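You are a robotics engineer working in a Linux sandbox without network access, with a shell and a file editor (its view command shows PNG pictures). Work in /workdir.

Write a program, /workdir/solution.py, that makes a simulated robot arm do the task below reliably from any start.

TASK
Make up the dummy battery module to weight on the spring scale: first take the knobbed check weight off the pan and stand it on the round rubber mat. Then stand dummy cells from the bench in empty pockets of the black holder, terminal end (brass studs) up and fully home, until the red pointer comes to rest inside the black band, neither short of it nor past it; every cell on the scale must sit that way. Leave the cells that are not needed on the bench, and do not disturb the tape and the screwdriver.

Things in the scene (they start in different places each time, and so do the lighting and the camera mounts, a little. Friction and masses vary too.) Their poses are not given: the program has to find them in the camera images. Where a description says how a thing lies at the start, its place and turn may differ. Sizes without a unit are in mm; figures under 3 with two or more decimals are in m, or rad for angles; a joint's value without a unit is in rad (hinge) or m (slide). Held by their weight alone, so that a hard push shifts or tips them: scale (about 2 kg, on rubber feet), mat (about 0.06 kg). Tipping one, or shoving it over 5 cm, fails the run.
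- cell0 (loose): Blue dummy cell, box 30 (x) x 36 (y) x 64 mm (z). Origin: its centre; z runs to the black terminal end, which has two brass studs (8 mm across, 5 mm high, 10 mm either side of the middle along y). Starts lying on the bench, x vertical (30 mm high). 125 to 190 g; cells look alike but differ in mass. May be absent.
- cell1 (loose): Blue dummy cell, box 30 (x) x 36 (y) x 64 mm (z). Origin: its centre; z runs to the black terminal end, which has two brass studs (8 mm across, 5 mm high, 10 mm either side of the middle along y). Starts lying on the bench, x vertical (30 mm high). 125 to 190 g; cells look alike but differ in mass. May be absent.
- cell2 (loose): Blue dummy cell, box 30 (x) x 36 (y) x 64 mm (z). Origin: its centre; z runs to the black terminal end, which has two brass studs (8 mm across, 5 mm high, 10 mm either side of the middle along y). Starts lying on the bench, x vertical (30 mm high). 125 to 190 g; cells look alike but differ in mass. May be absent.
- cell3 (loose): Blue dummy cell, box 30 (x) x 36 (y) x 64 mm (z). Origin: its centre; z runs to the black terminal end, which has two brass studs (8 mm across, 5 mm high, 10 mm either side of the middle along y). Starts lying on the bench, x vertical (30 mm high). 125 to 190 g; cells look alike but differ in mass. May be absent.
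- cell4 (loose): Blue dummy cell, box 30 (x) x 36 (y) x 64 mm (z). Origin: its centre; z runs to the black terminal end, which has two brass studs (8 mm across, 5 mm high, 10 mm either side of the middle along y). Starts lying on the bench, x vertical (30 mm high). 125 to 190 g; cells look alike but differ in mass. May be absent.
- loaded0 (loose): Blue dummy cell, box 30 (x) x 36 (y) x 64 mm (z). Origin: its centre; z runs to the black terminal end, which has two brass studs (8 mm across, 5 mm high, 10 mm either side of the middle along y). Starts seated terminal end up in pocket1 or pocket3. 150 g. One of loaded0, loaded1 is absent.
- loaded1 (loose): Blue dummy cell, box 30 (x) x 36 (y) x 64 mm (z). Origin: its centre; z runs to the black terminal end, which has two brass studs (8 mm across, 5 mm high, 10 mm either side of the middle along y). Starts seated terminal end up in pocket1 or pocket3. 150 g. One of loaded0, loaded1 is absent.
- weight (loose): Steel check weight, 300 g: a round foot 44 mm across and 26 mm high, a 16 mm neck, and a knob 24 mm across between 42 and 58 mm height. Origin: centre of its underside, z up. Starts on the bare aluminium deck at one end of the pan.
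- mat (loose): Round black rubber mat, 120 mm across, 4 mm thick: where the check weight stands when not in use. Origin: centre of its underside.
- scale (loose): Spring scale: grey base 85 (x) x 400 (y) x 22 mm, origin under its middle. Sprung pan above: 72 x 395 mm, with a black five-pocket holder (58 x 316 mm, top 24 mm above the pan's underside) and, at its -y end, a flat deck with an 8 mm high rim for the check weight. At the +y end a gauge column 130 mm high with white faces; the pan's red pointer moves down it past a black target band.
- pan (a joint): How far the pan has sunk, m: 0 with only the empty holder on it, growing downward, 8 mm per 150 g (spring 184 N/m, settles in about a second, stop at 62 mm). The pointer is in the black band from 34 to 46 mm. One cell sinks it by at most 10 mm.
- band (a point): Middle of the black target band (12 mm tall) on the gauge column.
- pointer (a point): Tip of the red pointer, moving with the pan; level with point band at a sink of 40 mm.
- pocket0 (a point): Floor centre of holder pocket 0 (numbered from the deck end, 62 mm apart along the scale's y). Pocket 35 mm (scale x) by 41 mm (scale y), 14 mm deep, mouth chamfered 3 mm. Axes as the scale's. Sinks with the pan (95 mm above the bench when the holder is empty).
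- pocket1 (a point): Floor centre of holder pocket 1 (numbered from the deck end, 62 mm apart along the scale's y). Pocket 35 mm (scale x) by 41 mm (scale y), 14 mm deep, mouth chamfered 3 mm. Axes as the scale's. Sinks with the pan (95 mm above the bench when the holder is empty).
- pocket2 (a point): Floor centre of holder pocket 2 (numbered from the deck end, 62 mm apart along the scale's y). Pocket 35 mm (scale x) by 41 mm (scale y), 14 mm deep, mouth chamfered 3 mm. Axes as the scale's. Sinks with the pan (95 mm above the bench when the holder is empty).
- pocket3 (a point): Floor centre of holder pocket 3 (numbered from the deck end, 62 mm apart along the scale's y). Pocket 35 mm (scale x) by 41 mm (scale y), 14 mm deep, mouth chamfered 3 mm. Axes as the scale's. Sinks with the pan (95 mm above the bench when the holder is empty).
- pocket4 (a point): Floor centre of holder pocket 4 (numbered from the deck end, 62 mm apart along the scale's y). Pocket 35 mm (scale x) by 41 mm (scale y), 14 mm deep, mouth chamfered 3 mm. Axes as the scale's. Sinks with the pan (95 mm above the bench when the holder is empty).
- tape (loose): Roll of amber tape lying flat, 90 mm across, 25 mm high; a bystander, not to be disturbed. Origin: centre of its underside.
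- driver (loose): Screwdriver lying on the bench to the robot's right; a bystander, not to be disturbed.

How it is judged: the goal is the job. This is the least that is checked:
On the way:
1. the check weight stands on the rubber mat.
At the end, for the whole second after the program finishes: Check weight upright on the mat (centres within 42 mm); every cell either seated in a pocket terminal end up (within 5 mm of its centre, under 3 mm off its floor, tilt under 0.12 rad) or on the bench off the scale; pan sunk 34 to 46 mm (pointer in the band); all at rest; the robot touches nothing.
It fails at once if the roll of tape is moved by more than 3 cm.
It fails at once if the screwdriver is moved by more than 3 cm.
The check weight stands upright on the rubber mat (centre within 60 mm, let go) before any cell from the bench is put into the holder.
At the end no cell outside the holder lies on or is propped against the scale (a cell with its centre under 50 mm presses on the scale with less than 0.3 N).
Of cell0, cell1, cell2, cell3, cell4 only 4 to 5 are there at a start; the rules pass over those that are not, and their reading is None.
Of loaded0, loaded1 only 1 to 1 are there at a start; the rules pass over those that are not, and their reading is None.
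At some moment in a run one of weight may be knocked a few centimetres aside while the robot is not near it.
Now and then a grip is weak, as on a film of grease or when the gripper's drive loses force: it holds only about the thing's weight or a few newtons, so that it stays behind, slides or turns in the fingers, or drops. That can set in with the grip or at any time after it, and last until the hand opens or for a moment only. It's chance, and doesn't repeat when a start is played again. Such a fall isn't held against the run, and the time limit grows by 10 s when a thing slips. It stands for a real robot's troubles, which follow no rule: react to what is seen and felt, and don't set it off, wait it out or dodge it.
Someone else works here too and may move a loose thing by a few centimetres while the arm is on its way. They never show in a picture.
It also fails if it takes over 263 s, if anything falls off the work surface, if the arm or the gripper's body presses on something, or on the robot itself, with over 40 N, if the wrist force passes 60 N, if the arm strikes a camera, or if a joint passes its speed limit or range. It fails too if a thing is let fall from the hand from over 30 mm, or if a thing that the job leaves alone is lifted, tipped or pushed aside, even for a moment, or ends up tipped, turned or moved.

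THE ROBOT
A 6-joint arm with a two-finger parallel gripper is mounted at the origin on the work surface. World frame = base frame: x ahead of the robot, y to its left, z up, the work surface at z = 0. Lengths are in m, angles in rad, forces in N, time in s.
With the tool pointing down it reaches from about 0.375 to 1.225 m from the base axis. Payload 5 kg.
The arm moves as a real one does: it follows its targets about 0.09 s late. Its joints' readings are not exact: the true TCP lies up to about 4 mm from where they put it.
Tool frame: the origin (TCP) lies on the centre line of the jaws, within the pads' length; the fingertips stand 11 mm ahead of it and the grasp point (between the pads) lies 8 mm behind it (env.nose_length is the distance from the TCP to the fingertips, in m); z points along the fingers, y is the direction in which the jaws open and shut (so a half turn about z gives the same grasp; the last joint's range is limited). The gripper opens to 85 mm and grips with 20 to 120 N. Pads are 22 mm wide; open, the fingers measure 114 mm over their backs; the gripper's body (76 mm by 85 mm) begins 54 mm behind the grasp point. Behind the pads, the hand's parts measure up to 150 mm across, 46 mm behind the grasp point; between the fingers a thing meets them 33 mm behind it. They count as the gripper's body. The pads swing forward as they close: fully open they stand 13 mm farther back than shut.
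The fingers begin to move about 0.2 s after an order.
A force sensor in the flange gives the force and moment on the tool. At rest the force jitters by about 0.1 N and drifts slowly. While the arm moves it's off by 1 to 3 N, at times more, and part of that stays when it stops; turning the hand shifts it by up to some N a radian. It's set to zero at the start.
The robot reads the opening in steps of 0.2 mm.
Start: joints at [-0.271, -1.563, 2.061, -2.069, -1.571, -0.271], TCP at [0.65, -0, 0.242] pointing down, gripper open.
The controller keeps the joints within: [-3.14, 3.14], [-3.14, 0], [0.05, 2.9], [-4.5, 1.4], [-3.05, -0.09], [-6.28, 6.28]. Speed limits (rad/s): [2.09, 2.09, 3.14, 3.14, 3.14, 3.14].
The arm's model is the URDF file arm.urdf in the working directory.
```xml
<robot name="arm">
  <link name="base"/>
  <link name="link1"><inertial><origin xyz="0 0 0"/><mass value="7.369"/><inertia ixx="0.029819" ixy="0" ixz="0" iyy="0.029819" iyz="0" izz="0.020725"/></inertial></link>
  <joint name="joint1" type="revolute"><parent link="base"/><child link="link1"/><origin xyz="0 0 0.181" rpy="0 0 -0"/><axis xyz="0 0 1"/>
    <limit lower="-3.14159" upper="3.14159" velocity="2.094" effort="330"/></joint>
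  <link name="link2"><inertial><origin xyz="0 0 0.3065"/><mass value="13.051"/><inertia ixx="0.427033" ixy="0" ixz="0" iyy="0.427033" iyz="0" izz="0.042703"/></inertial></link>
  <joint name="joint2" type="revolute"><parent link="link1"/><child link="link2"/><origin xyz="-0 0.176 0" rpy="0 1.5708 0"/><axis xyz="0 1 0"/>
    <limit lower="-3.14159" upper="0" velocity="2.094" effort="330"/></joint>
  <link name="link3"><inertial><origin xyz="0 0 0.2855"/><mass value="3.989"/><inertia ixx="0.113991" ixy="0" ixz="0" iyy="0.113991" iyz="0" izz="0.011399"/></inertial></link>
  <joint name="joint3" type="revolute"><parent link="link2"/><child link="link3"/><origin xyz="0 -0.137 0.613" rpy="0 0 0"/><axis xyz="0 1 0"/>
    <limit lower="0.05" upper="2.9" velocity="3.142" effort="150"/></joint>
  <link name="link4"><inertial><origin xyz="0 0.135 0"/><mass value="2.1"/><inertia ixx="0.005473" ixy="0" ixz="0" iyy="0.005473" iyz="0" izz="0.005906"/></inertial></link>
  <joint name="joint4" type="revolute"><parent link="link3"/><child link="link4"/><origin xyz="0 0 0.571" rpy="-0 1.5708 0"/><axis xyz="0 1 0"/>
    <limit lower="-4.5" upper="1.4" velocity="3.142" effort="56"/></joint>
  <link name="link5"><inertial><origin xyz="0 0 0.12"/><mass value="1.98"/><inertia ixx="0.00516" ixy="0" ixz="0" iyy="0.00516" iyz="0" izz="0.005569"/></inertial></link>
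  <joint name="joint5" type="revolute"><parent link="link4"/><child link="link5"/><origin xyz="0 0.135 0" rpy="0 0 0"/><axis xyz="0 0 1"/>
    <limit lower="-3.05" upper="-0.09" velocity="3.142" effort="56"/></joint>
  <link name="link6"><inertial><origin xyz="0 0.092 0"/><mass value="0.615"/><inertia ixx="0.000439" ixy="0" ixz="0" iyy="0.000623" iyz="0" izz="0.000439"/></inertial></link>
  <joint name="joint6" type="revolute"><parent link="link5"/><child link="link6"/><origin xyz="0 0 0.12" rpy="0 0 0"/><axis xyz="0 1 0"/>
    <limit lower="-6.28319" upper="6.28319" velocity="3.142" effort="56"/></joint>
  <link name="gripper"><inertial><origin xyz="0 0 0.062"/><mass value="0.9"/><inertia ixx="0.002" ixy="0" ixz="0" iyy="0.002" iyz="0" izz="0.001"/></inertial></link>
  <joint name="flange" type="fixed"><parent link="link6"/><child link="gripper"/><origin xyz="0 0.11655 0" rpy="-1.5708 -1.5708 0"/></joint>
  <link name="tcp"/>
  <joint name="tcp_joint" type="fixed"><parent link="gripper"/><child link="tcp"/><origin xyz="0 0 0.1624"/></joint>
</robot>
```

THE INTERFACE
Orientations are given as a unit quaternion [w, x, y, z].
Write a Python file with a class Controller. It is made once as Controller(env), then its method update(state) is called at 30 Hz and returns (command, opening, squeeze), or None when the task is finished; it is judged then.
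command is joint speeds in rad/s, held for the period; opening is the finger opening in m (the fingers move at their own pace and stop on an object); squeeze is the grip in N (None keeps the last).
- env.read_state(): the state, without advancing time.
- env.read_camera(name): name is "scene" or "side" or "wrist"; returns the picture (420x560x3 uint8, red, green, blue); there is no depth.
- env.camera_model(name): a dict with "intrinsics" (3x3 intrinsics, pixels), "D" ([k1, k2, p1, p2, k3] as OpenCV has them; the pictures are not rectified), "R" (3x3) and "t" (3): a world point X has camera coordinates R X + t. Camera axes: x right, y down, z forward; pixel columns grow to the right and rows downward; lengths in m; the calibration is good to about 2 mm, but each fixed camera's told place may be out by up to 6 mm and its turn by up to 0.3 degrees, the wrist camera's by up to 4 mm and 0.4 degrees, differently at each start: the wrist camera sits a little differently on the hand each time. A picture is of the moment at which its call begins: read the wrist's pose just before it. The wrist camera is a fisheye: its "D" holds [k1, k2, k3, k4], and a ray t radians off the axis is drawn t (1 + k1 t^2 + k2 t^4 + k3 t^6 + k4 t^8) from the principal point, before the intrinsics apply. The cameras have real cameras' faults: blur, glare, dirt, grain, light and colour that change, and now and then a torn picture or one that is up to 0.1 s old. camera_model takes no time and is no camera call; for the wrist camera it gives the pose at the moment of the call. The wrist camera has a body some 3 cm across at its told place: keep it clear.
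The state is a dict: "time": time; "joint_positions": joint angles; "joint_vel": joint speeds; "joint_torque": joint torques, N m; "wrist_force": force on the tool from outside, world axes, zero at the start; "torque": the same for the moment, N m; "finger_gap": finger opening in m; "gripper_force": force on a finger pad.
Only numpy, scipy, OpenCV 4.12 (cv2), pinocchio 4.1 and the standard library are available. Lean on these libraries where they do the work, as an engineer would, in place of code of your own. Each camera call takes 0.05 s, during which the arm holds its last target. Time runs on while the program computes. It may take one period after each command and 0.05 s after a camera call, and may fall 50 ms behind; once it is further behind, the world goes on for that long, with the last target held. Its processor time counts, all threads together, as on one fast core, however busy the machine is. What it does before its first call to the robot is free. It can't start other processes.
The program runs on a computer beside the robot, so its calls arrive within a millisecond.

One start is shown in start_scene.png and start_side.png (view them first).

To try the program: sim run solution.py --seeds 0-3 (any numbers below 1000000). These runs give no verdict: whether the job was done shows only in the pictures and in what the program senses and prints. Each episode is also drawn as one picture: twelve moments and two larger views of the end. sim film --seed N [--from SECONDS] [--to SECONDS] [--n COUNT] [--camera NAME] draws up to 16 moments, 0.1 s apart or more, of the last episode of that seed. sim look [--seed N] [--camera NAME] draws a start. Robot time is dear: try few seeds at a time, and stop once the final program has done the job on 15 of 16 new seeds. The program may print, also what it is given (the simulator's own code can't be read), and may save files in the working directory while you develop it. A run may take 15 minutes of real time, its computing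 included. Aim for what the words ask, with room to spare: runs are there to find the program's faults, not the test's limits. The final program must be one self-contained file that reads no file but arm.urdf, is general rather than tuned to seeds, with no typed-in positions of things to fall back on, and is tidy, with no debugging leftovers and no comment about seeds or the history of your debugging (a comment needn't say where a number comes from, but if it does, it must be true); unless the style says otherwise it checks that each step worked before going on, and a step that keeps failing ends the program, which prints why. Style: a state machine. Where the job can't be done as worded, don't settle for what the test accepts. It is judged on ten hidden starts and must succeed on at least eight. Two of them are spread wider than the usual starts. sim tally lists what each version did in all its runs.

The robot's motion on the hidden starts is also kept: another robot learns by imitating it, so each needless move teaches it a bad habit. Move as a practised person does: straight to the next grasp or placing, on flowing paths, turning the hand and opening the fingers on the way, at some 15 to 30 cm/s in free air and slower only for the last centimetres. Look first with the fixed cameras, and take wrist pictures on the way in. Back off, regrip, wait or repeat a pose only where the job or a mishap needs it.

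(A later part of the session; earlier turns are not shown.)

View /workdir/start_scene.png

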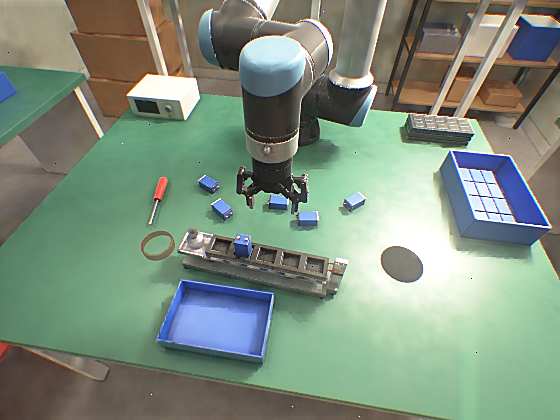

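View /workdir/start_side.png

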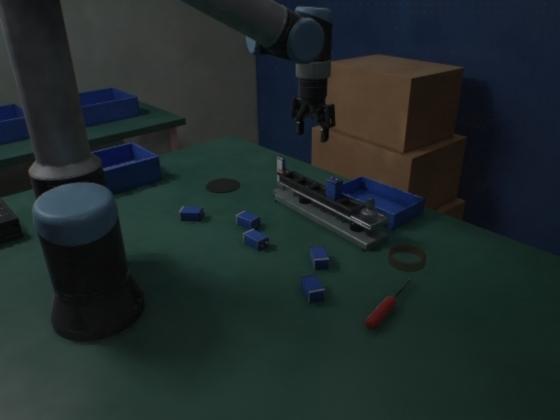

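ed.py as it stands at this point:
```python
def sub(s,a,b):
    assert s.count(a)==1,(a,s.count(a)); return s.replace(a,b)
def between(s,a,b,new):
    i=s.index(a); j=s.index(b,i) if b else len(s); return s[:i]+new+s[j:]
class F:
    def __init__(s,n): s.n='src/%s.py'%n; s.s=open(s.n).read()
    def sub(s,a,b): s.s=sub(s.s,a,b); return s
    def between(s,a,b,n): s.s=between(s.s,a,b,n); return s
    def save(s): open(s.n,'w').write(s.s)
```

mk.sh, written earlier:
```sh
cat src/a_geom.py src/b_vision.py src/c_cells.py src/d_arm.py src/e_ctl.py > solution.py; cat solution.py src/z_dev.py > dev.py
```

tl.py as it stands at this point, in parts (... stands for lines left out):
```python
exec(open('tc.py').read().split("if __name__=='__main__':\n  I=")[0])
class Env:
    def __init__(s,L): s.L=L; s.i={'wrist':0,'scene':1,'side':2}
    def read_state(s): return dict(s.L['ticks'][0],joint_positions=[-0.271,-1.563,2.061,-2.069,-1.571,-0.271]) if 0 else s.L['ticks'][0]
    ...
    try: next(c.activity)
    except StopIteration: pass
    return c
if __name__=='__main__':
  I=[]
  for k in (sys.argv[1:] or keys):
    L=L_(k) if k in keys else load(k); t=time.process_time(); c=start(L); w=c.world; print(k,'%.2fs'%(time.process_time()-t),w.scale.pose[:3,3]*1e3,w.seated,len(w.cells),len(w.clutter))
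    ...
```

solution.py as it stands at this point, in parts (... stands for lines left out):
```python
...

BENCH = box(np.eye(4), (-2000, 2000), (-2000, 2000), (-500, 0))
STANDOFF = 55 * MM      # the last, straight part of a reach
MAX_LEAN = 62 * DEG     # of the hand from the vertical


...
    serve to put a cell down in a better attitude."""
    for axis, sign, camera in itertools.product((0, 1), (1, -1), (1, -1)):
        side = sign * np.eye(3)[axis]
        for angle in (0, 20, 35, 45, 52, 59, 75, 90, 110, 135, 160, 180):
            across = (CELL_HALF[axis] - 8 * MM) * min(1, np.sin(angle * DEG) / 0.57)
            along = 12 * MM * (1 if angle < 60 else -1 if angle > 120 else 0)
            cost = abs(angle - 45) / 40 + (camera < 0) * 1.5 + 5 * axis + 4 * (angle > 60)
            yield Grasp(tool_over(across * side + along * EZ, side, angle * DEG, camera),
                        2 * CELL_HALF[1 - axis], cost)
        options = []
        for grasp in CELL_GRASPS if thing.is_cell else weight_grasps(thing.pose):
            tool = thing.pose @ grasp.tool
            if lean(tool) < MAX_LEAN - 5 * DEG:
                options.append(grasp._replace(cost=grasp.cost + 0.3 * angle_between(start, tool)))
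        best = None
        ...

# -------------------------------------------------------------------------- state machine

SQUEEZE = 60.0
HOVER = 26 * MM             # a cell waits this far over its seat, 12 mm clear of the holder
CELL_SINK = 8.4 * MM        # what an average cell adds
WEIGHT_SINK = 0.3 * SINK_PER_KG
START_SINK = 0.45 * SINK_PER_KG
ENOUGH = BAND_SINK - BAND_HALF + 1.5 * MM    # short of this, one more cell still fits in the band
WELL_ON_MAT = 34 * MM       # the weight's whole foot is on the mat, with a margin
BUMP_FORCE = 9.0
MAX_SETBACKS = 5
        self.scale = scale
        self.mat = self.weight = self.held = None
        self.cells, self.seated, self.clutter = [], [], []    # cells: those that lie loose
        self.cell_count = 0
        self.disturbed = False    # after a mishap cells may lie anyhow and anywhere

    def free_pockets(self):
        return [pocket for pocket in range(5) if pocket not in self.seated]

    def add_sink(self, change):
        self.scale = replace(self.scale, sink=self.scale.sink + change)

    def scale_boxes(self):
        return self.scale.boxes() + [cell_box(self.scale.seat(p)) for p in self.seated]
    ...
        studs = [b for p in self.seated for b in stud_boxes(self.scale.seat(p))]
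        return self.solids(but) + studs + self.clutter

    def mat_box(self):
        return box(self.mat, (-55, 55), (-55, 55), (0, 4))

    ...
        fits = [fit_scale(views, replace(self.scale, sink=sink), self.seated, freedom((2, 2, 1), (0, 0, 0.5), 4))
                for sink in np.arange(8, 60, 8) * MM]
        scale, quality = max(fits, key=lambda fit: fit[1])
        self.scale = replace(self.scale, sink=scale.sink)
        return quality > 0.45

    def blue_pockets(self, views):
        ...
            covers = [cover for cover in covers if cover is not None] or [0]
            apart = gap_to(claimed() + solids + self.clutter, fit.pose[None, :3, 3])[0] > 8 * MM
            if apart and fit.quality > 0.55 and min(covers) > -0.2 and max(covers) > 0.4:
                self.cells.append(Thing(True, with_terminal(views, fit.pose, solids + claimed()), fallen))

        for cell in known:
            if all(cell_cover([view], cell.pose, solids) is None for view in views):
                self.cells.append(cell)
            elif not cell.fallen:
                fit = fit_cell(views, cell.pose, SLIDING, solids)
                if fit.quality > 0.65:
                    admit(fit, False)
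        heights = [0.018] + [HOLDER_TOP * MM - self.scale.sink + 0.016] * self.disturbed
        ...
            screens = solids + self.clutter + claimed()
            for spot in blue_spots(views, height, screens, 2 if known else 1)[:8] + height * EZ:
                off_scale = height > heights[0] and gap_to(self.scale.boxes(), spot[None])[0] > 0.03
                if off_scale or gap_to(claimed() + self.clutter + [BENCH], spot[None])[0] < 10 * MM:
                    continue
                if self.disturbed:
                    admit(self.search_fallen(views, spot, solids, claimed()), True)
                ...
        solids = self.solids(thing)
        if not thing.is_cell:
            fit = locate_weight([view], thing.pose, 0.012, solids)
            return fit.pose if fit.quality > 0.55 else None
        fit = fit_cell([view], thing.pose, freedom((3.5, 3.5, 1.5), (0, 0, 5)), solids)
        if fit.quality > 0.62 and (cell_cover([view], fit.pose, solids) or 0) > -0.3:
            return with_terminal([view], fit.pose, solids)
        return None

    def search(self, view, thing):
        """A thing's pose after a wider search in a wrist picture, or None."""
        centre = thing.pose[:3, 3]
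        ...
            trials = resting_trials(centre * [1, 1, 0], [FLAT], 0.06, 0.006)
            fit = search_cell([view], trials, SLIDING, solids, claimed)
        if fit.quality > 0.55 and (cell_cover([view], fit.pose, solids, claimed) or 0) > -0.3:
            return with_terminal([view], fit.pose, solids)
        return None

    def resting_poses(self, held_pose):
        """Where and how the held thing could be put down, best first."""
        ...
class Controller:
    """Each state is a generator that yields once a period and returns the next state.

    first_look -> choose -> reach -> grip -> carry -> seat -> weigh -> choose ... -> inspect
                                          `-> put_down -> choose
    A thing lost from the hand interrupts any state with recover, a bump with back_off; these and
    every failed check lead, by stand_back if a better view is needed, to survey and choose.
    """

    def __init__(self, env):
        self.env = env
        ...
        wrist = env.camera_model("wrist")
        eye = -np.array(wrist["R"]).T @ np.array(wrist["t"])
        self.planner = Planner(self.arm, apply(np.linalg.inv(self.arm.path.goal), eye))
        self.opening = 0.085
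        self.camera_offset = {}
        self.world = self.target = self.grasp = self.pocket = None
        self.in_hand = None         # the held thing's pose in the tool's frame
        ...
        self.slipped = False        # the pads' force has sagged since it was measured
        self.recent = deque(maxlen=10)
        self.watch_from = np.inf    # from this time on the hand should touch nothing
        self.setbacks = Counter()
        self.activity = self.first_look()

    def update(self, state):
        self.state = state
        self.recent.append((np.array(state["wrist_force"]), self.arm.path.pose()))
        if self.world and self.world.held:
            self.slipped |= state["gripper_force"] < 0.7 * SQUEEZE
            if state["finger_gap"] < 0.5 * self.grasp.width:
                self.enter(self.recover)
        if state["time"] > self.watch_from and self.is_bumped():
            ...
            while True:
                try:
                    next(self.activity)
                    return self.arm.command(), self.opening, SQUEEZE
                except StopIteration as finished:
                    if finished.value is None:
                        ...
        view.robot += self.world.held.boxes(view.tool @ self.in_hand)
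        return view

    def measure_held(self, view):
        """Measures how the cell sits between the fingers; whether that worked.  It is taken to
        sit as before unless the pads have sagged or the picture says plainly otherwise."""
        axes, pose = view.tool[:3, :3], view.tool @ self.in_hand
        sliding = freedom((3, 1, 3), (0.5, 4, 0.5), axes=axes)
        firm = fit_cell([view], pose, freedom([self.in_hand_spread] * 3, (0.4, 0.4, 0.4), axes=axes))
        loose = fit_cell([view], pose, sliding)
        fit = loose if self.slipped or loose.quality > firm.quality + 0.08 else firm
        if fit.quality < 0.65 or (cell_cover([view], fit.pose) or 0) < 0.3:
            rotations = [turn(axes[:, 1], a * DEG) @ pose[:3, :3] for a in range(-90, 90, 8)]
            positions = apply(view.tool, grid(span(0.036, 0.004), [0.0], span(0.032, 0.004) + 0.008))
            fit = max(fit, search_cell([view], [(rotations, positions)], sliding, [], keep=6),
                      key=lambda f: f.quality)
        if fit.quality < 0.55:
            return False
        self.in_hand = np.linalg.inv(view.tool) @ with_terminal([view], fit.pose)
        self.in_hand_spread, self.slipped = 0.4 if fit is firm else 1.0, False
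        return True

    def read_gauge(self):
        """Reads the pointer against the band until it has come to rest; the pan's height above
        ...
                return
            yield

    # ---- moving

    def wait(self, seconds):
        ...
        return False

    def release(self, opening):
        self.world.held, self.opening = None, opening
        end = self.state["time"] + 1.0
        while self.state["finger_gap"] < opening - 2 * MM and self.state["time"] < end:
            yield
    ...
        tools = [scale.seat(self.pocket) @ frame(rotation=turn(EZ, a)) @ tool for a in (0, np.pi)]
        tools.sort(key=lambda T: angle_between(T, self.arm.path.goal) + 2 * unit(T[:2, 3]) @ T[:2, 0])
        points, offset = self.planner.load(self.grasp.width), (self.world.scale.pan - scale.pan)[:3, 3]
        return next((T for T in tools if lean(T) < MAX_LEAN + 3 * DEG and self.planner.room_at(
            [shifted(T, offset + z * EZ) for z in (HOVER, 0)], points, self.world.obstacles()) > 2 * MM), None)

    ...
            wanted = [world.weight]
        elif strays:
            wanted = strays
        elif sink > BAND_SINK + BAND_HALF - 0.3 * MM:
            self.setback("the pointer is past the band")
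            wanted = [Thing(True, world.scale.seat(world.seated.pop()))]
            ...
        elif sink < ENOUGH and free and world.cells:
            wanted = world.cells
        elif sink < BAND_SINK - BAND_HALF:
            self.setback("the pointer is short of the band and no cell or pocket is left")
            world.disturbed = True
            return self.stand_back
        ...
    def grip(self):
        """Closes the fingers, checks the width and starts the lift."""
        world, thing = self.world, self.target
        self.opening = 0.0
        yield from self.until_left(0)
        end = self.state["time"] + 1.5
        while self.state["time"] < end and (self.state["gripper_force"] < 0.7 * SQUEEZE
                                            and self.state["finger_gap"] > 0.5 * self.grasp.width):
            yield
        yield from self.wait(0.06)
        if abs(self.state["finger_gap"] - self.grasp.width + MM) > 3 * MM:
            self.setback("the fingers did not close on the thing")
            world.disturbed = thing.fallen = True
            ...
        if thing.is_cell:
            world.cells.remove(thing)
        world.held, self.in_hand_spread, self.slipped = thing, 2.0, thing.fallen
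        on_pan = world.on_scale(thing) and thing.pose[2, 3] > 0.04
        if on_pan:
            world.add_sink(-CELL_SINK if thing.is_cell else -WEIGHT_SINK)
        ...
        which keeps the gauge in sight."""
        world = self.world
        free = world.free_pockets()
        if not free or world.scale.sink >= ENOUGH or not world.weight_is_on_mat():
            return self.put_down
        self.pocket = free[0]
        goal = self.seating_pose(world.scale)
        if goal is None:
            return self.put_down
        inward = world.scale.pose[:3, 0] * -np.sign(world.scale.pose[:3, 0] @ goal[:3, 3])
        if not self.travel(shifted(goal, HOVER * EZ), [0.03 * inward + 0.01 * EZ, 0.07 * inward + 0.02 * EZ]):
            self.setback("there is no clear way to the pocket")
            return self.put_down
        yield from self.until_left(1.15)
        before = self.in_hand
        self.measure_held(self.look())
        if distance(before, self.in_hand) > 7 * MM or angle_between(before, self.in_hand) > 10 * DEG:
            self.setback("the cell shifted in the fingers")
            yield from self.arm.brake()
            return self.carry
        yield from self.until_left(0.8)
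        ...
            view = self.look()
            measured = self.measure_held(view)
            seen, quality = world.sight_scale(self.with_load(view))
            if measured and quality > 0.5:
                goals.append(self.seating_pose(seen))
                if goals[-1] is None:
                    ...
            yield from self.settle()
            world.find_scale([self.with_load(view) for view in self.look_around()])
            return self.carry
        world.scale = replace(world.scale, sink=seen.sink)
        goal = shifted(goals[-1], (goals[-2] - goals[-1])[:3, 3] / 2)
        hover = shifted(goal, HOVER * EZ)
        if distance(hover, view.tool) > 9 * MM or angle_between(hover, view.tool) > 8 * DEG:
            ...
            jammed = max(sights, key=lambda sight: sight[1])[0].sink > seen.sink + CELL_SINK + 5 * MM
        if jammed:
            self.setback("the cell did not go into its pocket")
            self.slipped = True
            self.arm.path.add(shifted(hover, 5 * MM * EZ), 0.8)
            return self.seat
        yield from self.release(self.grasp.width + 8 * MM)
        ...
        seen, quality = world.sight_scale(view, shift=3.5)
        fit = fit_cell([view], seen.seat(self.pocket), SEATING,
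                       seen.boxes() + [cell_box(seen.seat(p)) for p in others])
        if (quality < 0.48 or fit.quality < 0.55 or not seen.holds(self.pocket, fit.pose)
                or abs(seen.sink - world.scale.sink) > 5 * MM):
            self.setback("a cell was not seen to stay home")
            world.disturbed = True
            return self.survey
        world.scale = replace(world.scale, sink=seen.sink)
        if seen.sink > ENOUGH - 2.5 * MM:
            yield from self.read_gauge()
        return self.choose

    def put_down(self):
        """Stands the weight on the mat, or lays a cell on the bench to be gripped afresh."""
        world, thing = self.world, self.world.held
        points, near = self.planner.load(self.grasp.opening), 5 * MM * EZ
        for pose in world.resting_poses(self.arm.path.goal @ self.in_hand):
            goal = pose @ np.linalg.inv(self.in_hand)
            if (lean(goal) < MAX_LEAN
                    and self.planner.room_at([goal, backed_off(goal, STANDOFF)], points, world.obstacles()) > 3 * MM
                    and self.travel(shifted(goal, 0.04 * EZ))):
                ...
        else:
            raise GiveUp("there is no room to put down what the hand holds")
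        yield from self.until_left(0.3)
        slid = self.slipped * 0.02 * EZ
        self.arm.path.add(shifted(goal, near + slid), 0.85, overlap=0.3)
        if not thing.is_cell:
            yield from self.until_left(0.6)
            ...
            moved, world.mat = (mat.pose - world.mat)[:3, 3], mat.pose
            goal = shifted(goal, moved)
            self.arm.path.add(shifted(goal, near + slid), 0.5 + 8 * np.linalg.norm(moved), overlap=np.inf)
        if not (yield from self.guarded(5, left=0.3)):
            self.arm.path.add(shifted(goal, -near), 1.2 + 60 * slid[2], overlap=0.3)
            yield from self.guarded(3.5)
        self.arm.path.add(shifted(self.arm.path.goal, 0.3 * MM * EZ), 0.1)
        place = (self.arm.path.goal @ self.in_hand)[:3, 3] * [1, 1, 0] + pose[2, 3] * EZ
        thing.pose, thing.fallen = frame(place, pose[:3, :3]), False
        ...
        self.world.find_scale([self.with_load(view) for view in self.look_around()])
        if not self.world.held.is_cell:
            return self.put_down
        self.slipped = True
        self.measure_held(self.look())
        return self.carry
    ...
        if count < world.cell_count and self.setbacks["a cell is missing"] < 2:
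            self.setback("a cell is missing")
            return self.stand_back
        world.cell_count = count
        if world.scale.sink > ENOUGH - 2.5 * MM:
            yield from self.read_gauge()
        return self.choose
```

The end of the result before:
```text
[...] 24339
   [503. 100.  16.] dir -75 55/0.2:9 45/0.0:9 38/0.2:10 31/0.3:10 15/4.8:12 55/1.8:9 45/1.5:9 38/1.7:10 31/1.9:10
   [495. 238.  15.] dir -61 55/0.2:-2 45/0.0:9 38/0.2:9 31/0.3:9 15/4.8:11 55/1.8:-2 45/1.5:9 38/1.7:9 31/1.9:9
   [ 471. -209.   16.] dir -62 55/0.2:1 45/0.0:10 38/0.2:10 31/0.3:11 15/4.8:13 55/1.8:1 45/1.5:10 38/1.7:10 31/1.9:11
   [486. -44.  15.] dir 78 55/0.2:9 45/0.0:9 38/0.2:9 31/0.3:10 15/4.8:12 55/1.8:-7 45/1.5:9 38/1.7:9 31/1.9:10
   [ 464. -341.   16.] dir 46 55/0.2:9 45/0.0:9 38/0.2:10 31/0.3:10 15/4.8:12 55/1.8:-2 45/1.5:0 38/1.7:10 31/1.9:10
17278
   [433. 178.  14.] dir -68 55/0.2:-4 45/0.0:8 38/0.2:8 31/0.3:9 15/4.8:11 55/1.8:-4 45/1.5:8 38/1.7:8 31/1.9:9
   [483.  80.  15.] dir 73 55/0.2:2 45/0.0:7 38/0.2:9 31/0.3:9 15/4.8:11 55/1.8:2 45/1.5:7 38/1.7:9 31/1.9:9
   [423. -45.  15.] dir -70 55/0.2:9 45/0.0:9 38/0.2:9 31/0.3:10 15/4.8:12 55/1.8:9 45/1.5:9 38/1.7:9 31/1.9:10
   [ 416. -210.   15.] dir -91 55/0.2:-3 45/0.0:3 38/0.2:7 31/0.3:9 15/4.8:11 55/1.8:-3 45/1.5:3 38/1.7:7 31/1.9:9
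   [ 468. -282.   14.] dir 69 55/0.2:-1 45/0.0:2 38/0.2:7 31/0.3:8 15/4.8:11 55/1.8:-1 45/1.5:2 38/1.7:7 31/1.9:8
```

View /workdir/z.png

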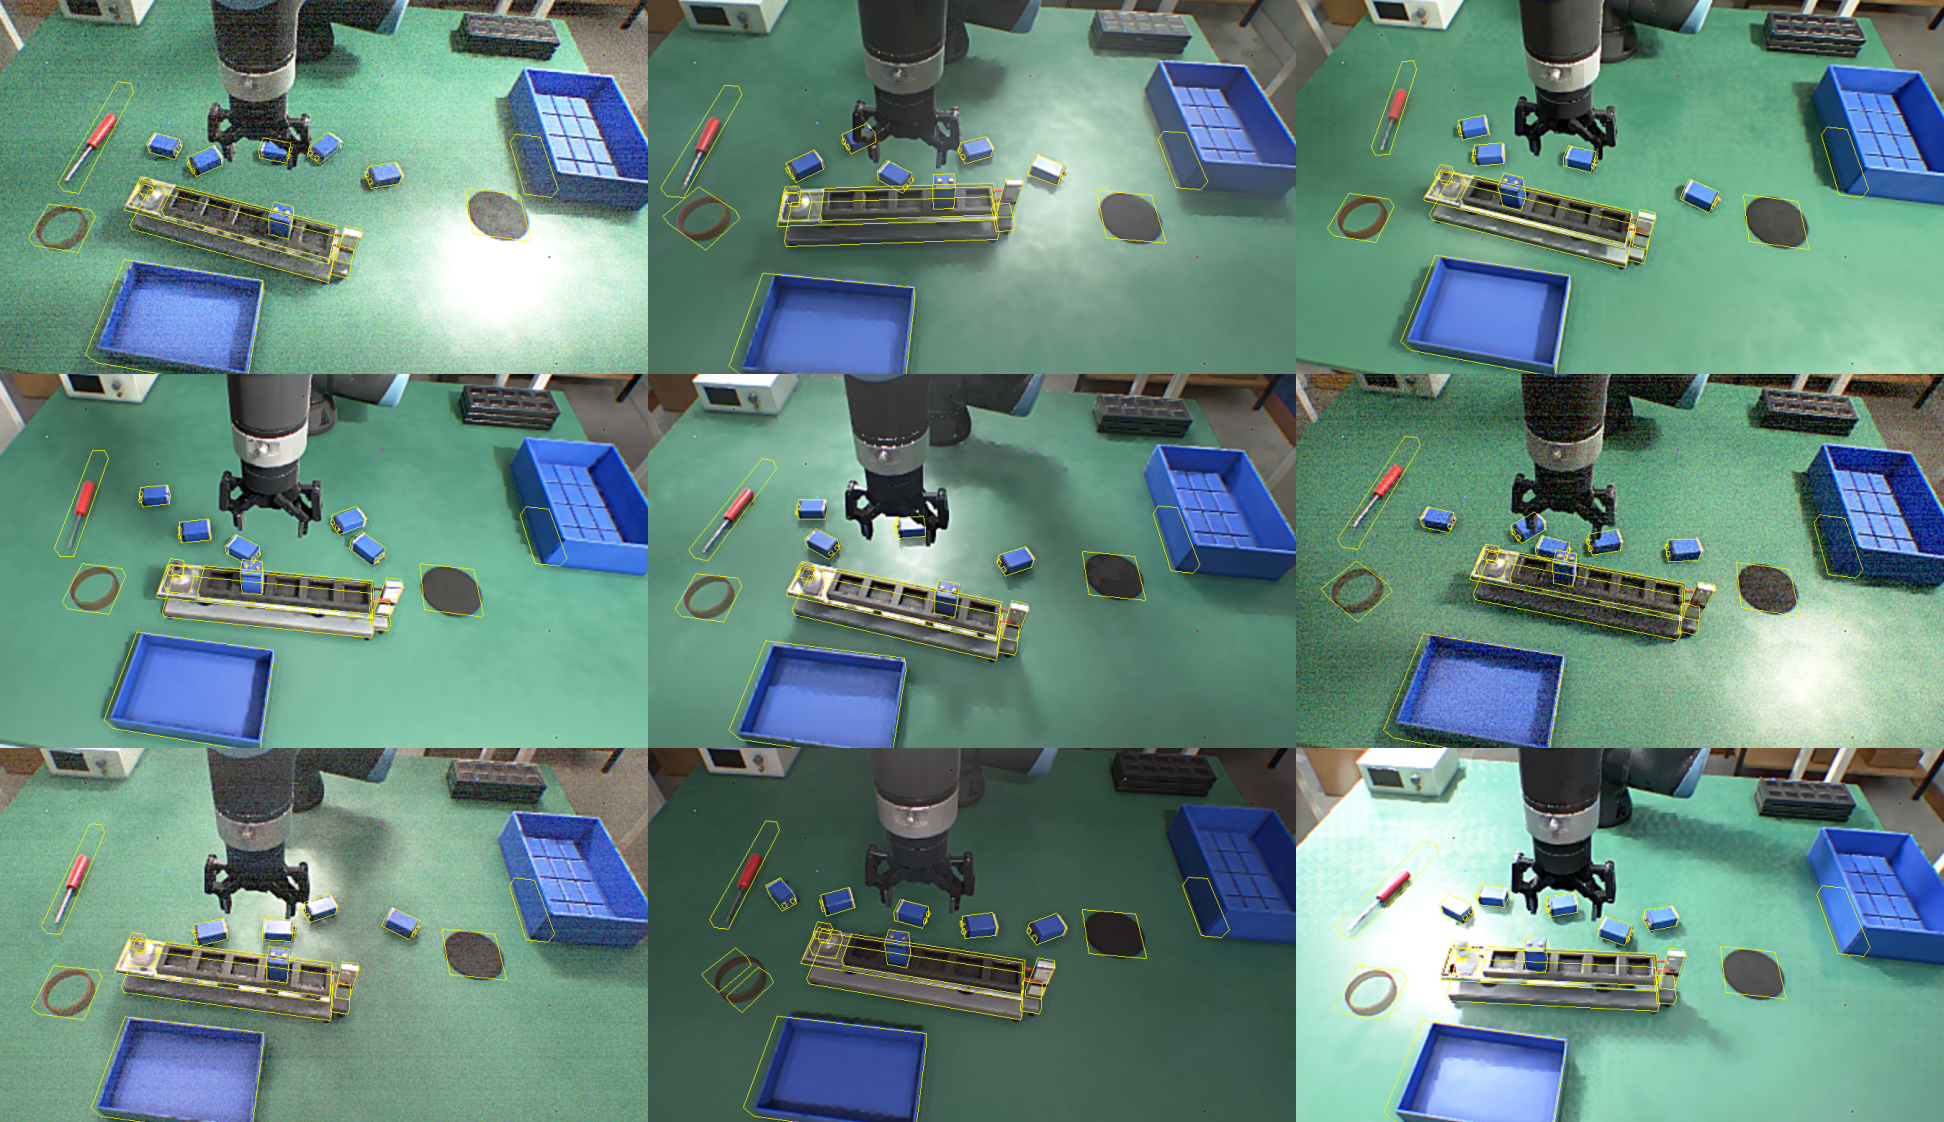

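```bash
cd /workdir && cat > p6.py <<'E'
from ed import *
d=F('d_arm')
d.sub("MAX_LEAN = 62 * DEG     # of the hand from the vertical","BENCH_LEAN = 62 * DEG   # the hand's greatest lean from the vertical, at the bench\nHOLDER_LEAN = 80 * DEG  # and at the holder")
d.sub("MAX_LEAN - 5 * DEG","BENCH_LEAN - 5 * DEG")
d.sub("52, 59, 75, 90,","52, 59, 67, 75, 90,").sub("(1 if angle < 60 else -1 if angle > 120 else 0)","(1 if angle < 80 else -1 if angle > 120 else 0)")
d.sub("5 * axis + 4 * (angle > 60)","5 * axis + 0.7 * (angle > 60) + 3 * (angle > 80)").save()
e=F('e_ctl')
e.sub("SQUEEZE = 60.0\n","FIRM, GENTLE = 50.0, 20.0   # squeezes: for carrying, and while the thing may touch the bench\n")
e.sub("CELL_SINK = 8.4","AIM_BIAS = 2.2 * MM         # a pocket lies this much farther off than the wrist camera makes it\nCELL_SINK = 8.4")
e.sub("ENOUGH = BAND_SINK - BAND_HALF + 1.5 * MM    # short of this, one more cell still fits in the band\n","SHORT, PAST = BAND_SINK - BAND_HALF, BAND_SINK + BAND_HALF\nENOUGH = SHORT + 1.4 * MM   # short of this, one more cell still fits in the band\n")
e.sub("        self.cell_count = 0\n","        self.cell_count = 0\n        self.gauged = False       # the pointer has been read since the load last changed\n")
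e.sub("""        self.scale = replace(self.scale, sink=self.scale.sink + change)
""","""        self.set_sink(self.scale.sink + change)
        self.gauged = False

    def set_sink(self, sink):
        self.scale = replace(self.scale, sink=sink)
""")
e.sub("""        self.scale = replace(self.scale, sink=scale.sink)
        return quality""","""        if not self.gauged or abs(scale.sink - self.scale.sink) > 4 * MM:
            self.add_sink(scale.sink - self.scale.sink)
        return quality""")
e.sub("Thing(True, with_terminal(views, fit.pose, solids + claimed()), fallen)","Thing(True, fit.pose, fallen)")
e.sub("""                fit = fit_cell(views, cell.pose, SLIDING, solids)
""","""                fit = fit_cell(views, with_terminal(views, cell.pose, solids), SLIDING, solids)
""")
e.sub("""                if off_scale or gap_to(claimed() + self.clutter + [BENCH], spot[None])[0] < 10 * MM:
""","""                taken = claimed() + self.clutter + [cell_box(self.scale.seat(p)) for p in self.seated]
                if off_scale or gap_to([BENCH, *taken], spot[None])[0] < 10 * MM:
""")
e.sub("""            return with_terminal([view], fit.pose, solids)
        return None

    def resting""","""            return fit.pose
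        return None

    def resting""")
e.sub("""    first_look -> choose -> reach -> grip -> carry -> seat -> weigh -> choose ... -> inspect
                                          `-> put_down -> choose
""","""    first_look -> choose -> reach -> grip -> carry -> seat -> weigh -> choose
                    |                    `-> put_down -> choose
                    |-> read_gauge -> choose
                    `-> inspect -> end

""")
e.sub("        self.opening = 0.085\n","        self.opening, self.squeeze = 0.085, GENTLE\n        self.pad_force = 0.0        # what the pads should be pressing with by now\n")
e.sub("        self.setbacks = Counter()\n","        self.enough = ENOUGH\n        self.jams = 0               # of the held cell\n        self.setbacks = Counter()\n")
e.sub("""            self.slipped |= state["gripper_force"] < 0.7 * SQUEEZE
""","""            self.pad_force = min(max(self.pad_force, state["gripper_force"]), self.squeeze)
            self.slipped |= state["gripper_force"] < 0.7 * self.pad_force
""").sub("self.opening, SQUEEZE","self.opening, self.squeeze")
e.between("    def measure_held","        sliding = freedom",'''    def measure_held(self, view):
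        """Measures how the held thing sits between the fingers; whether that worked."""
        fit = (self.fit_held_cell if self.world.held.is_cell else self.fit_held_weight)(view)
        if fit.quality < 0.55:
            return False
        self.in_hand, self.slipped = np.linalg.inv(view.tool) @ fit.pose, False
        return True

    def fit_held_weight(self, view):
        axes, pose = view.tool[:3, :3], view.tool @ self.in_hand
        fits = [fit_edges([view], weight_model(()), shifted(pose, -slide * MM * EZ),
                          freedom((2, 0.5, 2), (0, 2, 0), axes=axes)) for slide in (0, 6, 12, 18)]
        return max(fits, key=lambda fit: fit.quality)

    def fit_held_cell(self, view):
        """The cell is taken to sit as before unless the pads have sagged or the picture says
        plainly otherwise."""
        axes, pose = view.tool[:3, :3], view.tool @ self.in_hand
''')
e.between("        if fit.quality < 0.55:\n            return False\n        self.in_hand = np","    # ---- moving",'''        self.in_hand_spread = 0.4 if fit is firm else 1.0
        return fit

''')
e.sub("self.world.held, self.opening = None, opening\n","self.world.held, self.opening, self.squeeze = None, opening, GENTLE\n")
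e.sub("lean(T) < MAX_LEAN + 3 * DEG","lean(T) < HOLDER_LEAN")
e.between("        elif sink > BAND_SINK + BAND_HALF - 0.3","            self.setback(\"the pointer is short",'''        elif sink > ENOUGH - 3 * MM and not world.gauged:
            return self.read_gauge
        elif sink > PAST - 0.3 * MM:
            self.setback("the pointer is past the band")
            self.enough = SHORT + 0.3 * MM
            wanted = [Thing(True, world.scale.seat(world.seated.pop()))]
            world.cells += wanted
        elif sink < self.enough and free and world.cells:
            wanted = world.cells
        elif sink < SHORT:
''')
e.sub("        self.opening = 0.0\n        yield","        self.opening, self.squeeze = 0.0, GENTLE\n        yield").sub('< 0.7 * SQUEEZE\n','< 0.7 * GENTLE\n')
e.sub("        yield from self.wait(0.06)\n","        self.squeeze = FIRM\n        yield from self.wait(0.06)\n")
e.sub("        on_pan = world.on_scale","        self.pad_force, self.jams = 0.0, 0\n        on_pan = world.on_scale")
e.sub("world.scale.sink >= ENOUGH or","world.scale.sink >= self.enough or")
e.sub("if measured and quality > 0.5:","if measured and quality > 0.4:")
e.sub("""        world.scale = replace(world.scale, sink=seen.sink)
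        goal = shifted(goals[-1], (goals[-2] - goals[-1])[:3, 3] / 2)
""","""        world.set_sink(seen.sink)
        beyond = (AIM_BIAS + (0, 1.5, -1.5)[self.jams % 3] * MM) * unit(view.tool[:3, 2] * [1, 1, 0])
        goal = shifted(goals[-1], (goals[-2] - goals[-1])[:3, 3] / 2 + beyond)
""")
e.sub("            self.slipped = True\n            self.arm.path.add(shifted(hover","            self.slipped, self.jams = True, self.jams + 1\n            self.arm.path.add(shifted(hover")
e.sub("quality < 0.48 or","quality < 0.4 or")
e.between("        world.scale = replace(world.scale, sink=seen.sink)\n        if seen.sink > ENOUGH","    def put_down",'''        world.set_sink(seen.sink)
        return self.choose

    def read_gauge(self):
        """Reads the pointer against the band until it has come to rest; the pan's height above
        the base serves as a check, and in its stead where the column is hidden."""
        world = self.world
        x, y, z = apply(np.linalg.inv(world.scale.pose) @ self.arm.path.goal, self.planner.camera.pose[:3, 3])
        if not (0.09 < abs(x) < 0.25 and -0.09 < y < 0.25 and z < 0.3):
            self.travel(backed_off(tool_over(world.scale.seat(3)[:3, 3], world.near_side(), 50 * DEG), 0.09))
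        yield from self.settle()
        readings = []
        for _ in range(20):
            view = self.look()
            seen, quality = world.sight_scale(view)
            if quality > 0.4:
                sink = read_pointer(view, seen, [cell_box(seen.seat(p)) for p in world.seated])
                agrees = sink is not None and abs(sink - seen.sink) < 3 * MM
                readings.append((sink + seen.sink) / 2 if agrees else seen.sink)
            if len(readings) > 2 and np.ptp(readings[-3:]) < (0.6 + 0.1 * len(readings)) * MM:
                world.set_sink(np.median(readings[-5:]))
                world.gauged = True
                return self.choose
            yield
        self.setback("the gauge could not be read")
        return self.stand_back

''')
e.sub("    def mat_box(self):",'''    def near_side(self):
        """The direction across the scale that points to the robot."""
        across = self.scale.pose[:3, 0]
        return -np.sign(across @ self.scale.pose[:3, 3]) * across

    def mat_box(self):''')
e.sub("        inward = world.scale.pose[:3, 0] * -np.sign(world.scale.pose[:3, 0] @ goal[:3, 3])\n","        inward = world.near_side()\n")
e.sub("self.grasp.opening), 5 * MM * EZ","self.grasp.opening), 4 * MM * EZ").sub("lean(goal) < MAX_LEAN","lean(goal) < BENCH_LEAN")
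e.sub("""        slid = self.slipped * 0.02 * EZ
""","""        before = self.in_hand
        if self.slipped and self.measure_held(self.look()) and self.has_shifted(before, 3 * MM, 4 * DEG):
            return self.put_down
        slid = self.slipped * 0.02 * EZ
""")
e.sub("if distance(before, self.in_hand) > 7 * MM or angle_between(before, self.in_hand) > 10 * DEG:\n            self.setback(\"the cell shifted in the fingers\")\n","if self.has_shifted(before, 7 * MM, 10 * DEG):\n")
e.sub("    def fit_held_weight",'''    def has_shifted(self, before, length, angle):
        if distance(before, self.in_hand) < length and angle_between(before, self.in_hand) < angle:
            return False
        self.setback("a thing shifted in the fingers")
        return True

    def fit_held_weight''')
e.between("        if not (yield from self.guarded(5, left=0.3)):","        self.arm.path.add(shifted(self.arm.path.goal, 0.3",'''        self.squeeze = GENTLE
        if not (yield from self.guarded(5, left=0.25)):
            creep = (1.8 if thing.is_cell else 1.0) * (1 + slid[2] / near[2])
            self.arm.path.add(shifted(goal, -MM * EZ), creep, overlap=0.25)
            yield from self.guarded(3.5)
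''')
e.sub("""        world.cell_count = count
        if world.scale.sink > ENOUGH - 2.5 * MM:
            yield from self.read_gauge()
""","""        world.cell_count = count
""")
e.save()
E
python3 p6.py; sh mk.sh; python3 tl.py 48104 | head -1; cat dev.py src/y_feel.py > feel.py
cat > tw.py <<'E'
exec(open('tl.py').read().split("if __name__=='__main__':\n  I=")[0])
for k in keys[2:]:
    L=L_(k)
    for f in L['fits']:
        if f['who'][:2]==['fit_mat','put_down']:
            v=view(L,f['views'][0]); v.robot=v.robot[:16]; c=Controller(Env(L))
            for dz in (0,5,12,17):
                c.in_hand=np.linalg.inv(v.tool)@frame(v.tool[:3,3]+(dz-46)*MM*EZ); r=c.fit_held_weight(v); print(k,dz,(r.pose[:3,3]-v.tool[:3,3])*1e3,round(r.quality,2),end=' | ')
            print(); break
E
python3 tw.py
```

```text
48104 0.77s [654.63 -28.38   1.93] [3] 4 4
23083 0 [ -0.39  -0.03 -51.79] 0.71 | 23083 5 [ -0.44  -0.03 -52.19] 0.71 | 23083 12 [ -0.39  -0.03 -51.79] 0.71 | 23083 17 [ -0.04  -0.07 -49.63] 0.69 | 
01527 0 [  0.6    0.11 -45.89] 0.82 | 01527 5 [  0.51   0.13 -46.27] 0.81 | 01527 12 [  0.6    0.11 -45.89] 0.82 | 01527 17 [  0.51   0.13 -46.27] 0.81 | 
26462 0 [  0.29   0.18 -45.09] 0.81 | 26462 5 [  0.24   0.19 -45.4 ] 0.81 | 26462 12 [  0.29   0.18 -45.09] 0.81 | 26462 17 [  0.24   0.19 -45.4 ] 0.81 | 
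25262 0 [ -0.53  -0.04 -51.17] 0.79 | 25262 5 [  0.01  -0.02 -48.53] 0.78 | 25262 12 [ -0.53  -0.04 -51.17] 0.79 | 25262 17 [  0.01  -0.02 -48.53] 0.78 | 
48104 0 [ -0.35   0.16 -45.67] 0.73 | 48104 5 [ -0.24   0.2  -46.41] 0.72 | 48104 12 [ -0.35   0.16 -45.67] 0.73 | 48104 17 [ -0.24   0.2  -46.41] 0.72 | 
17278 0 [  0.27  -0.08 -45.53] 0.74 | 17278 5 [  0.18  -0.09 -46.06] 0.74 | 17278 12 [  0.27  -0.08 -45.53] 0.74 | 17278 17 [  0.18  -0.09 -46.06] 0.74 |
```

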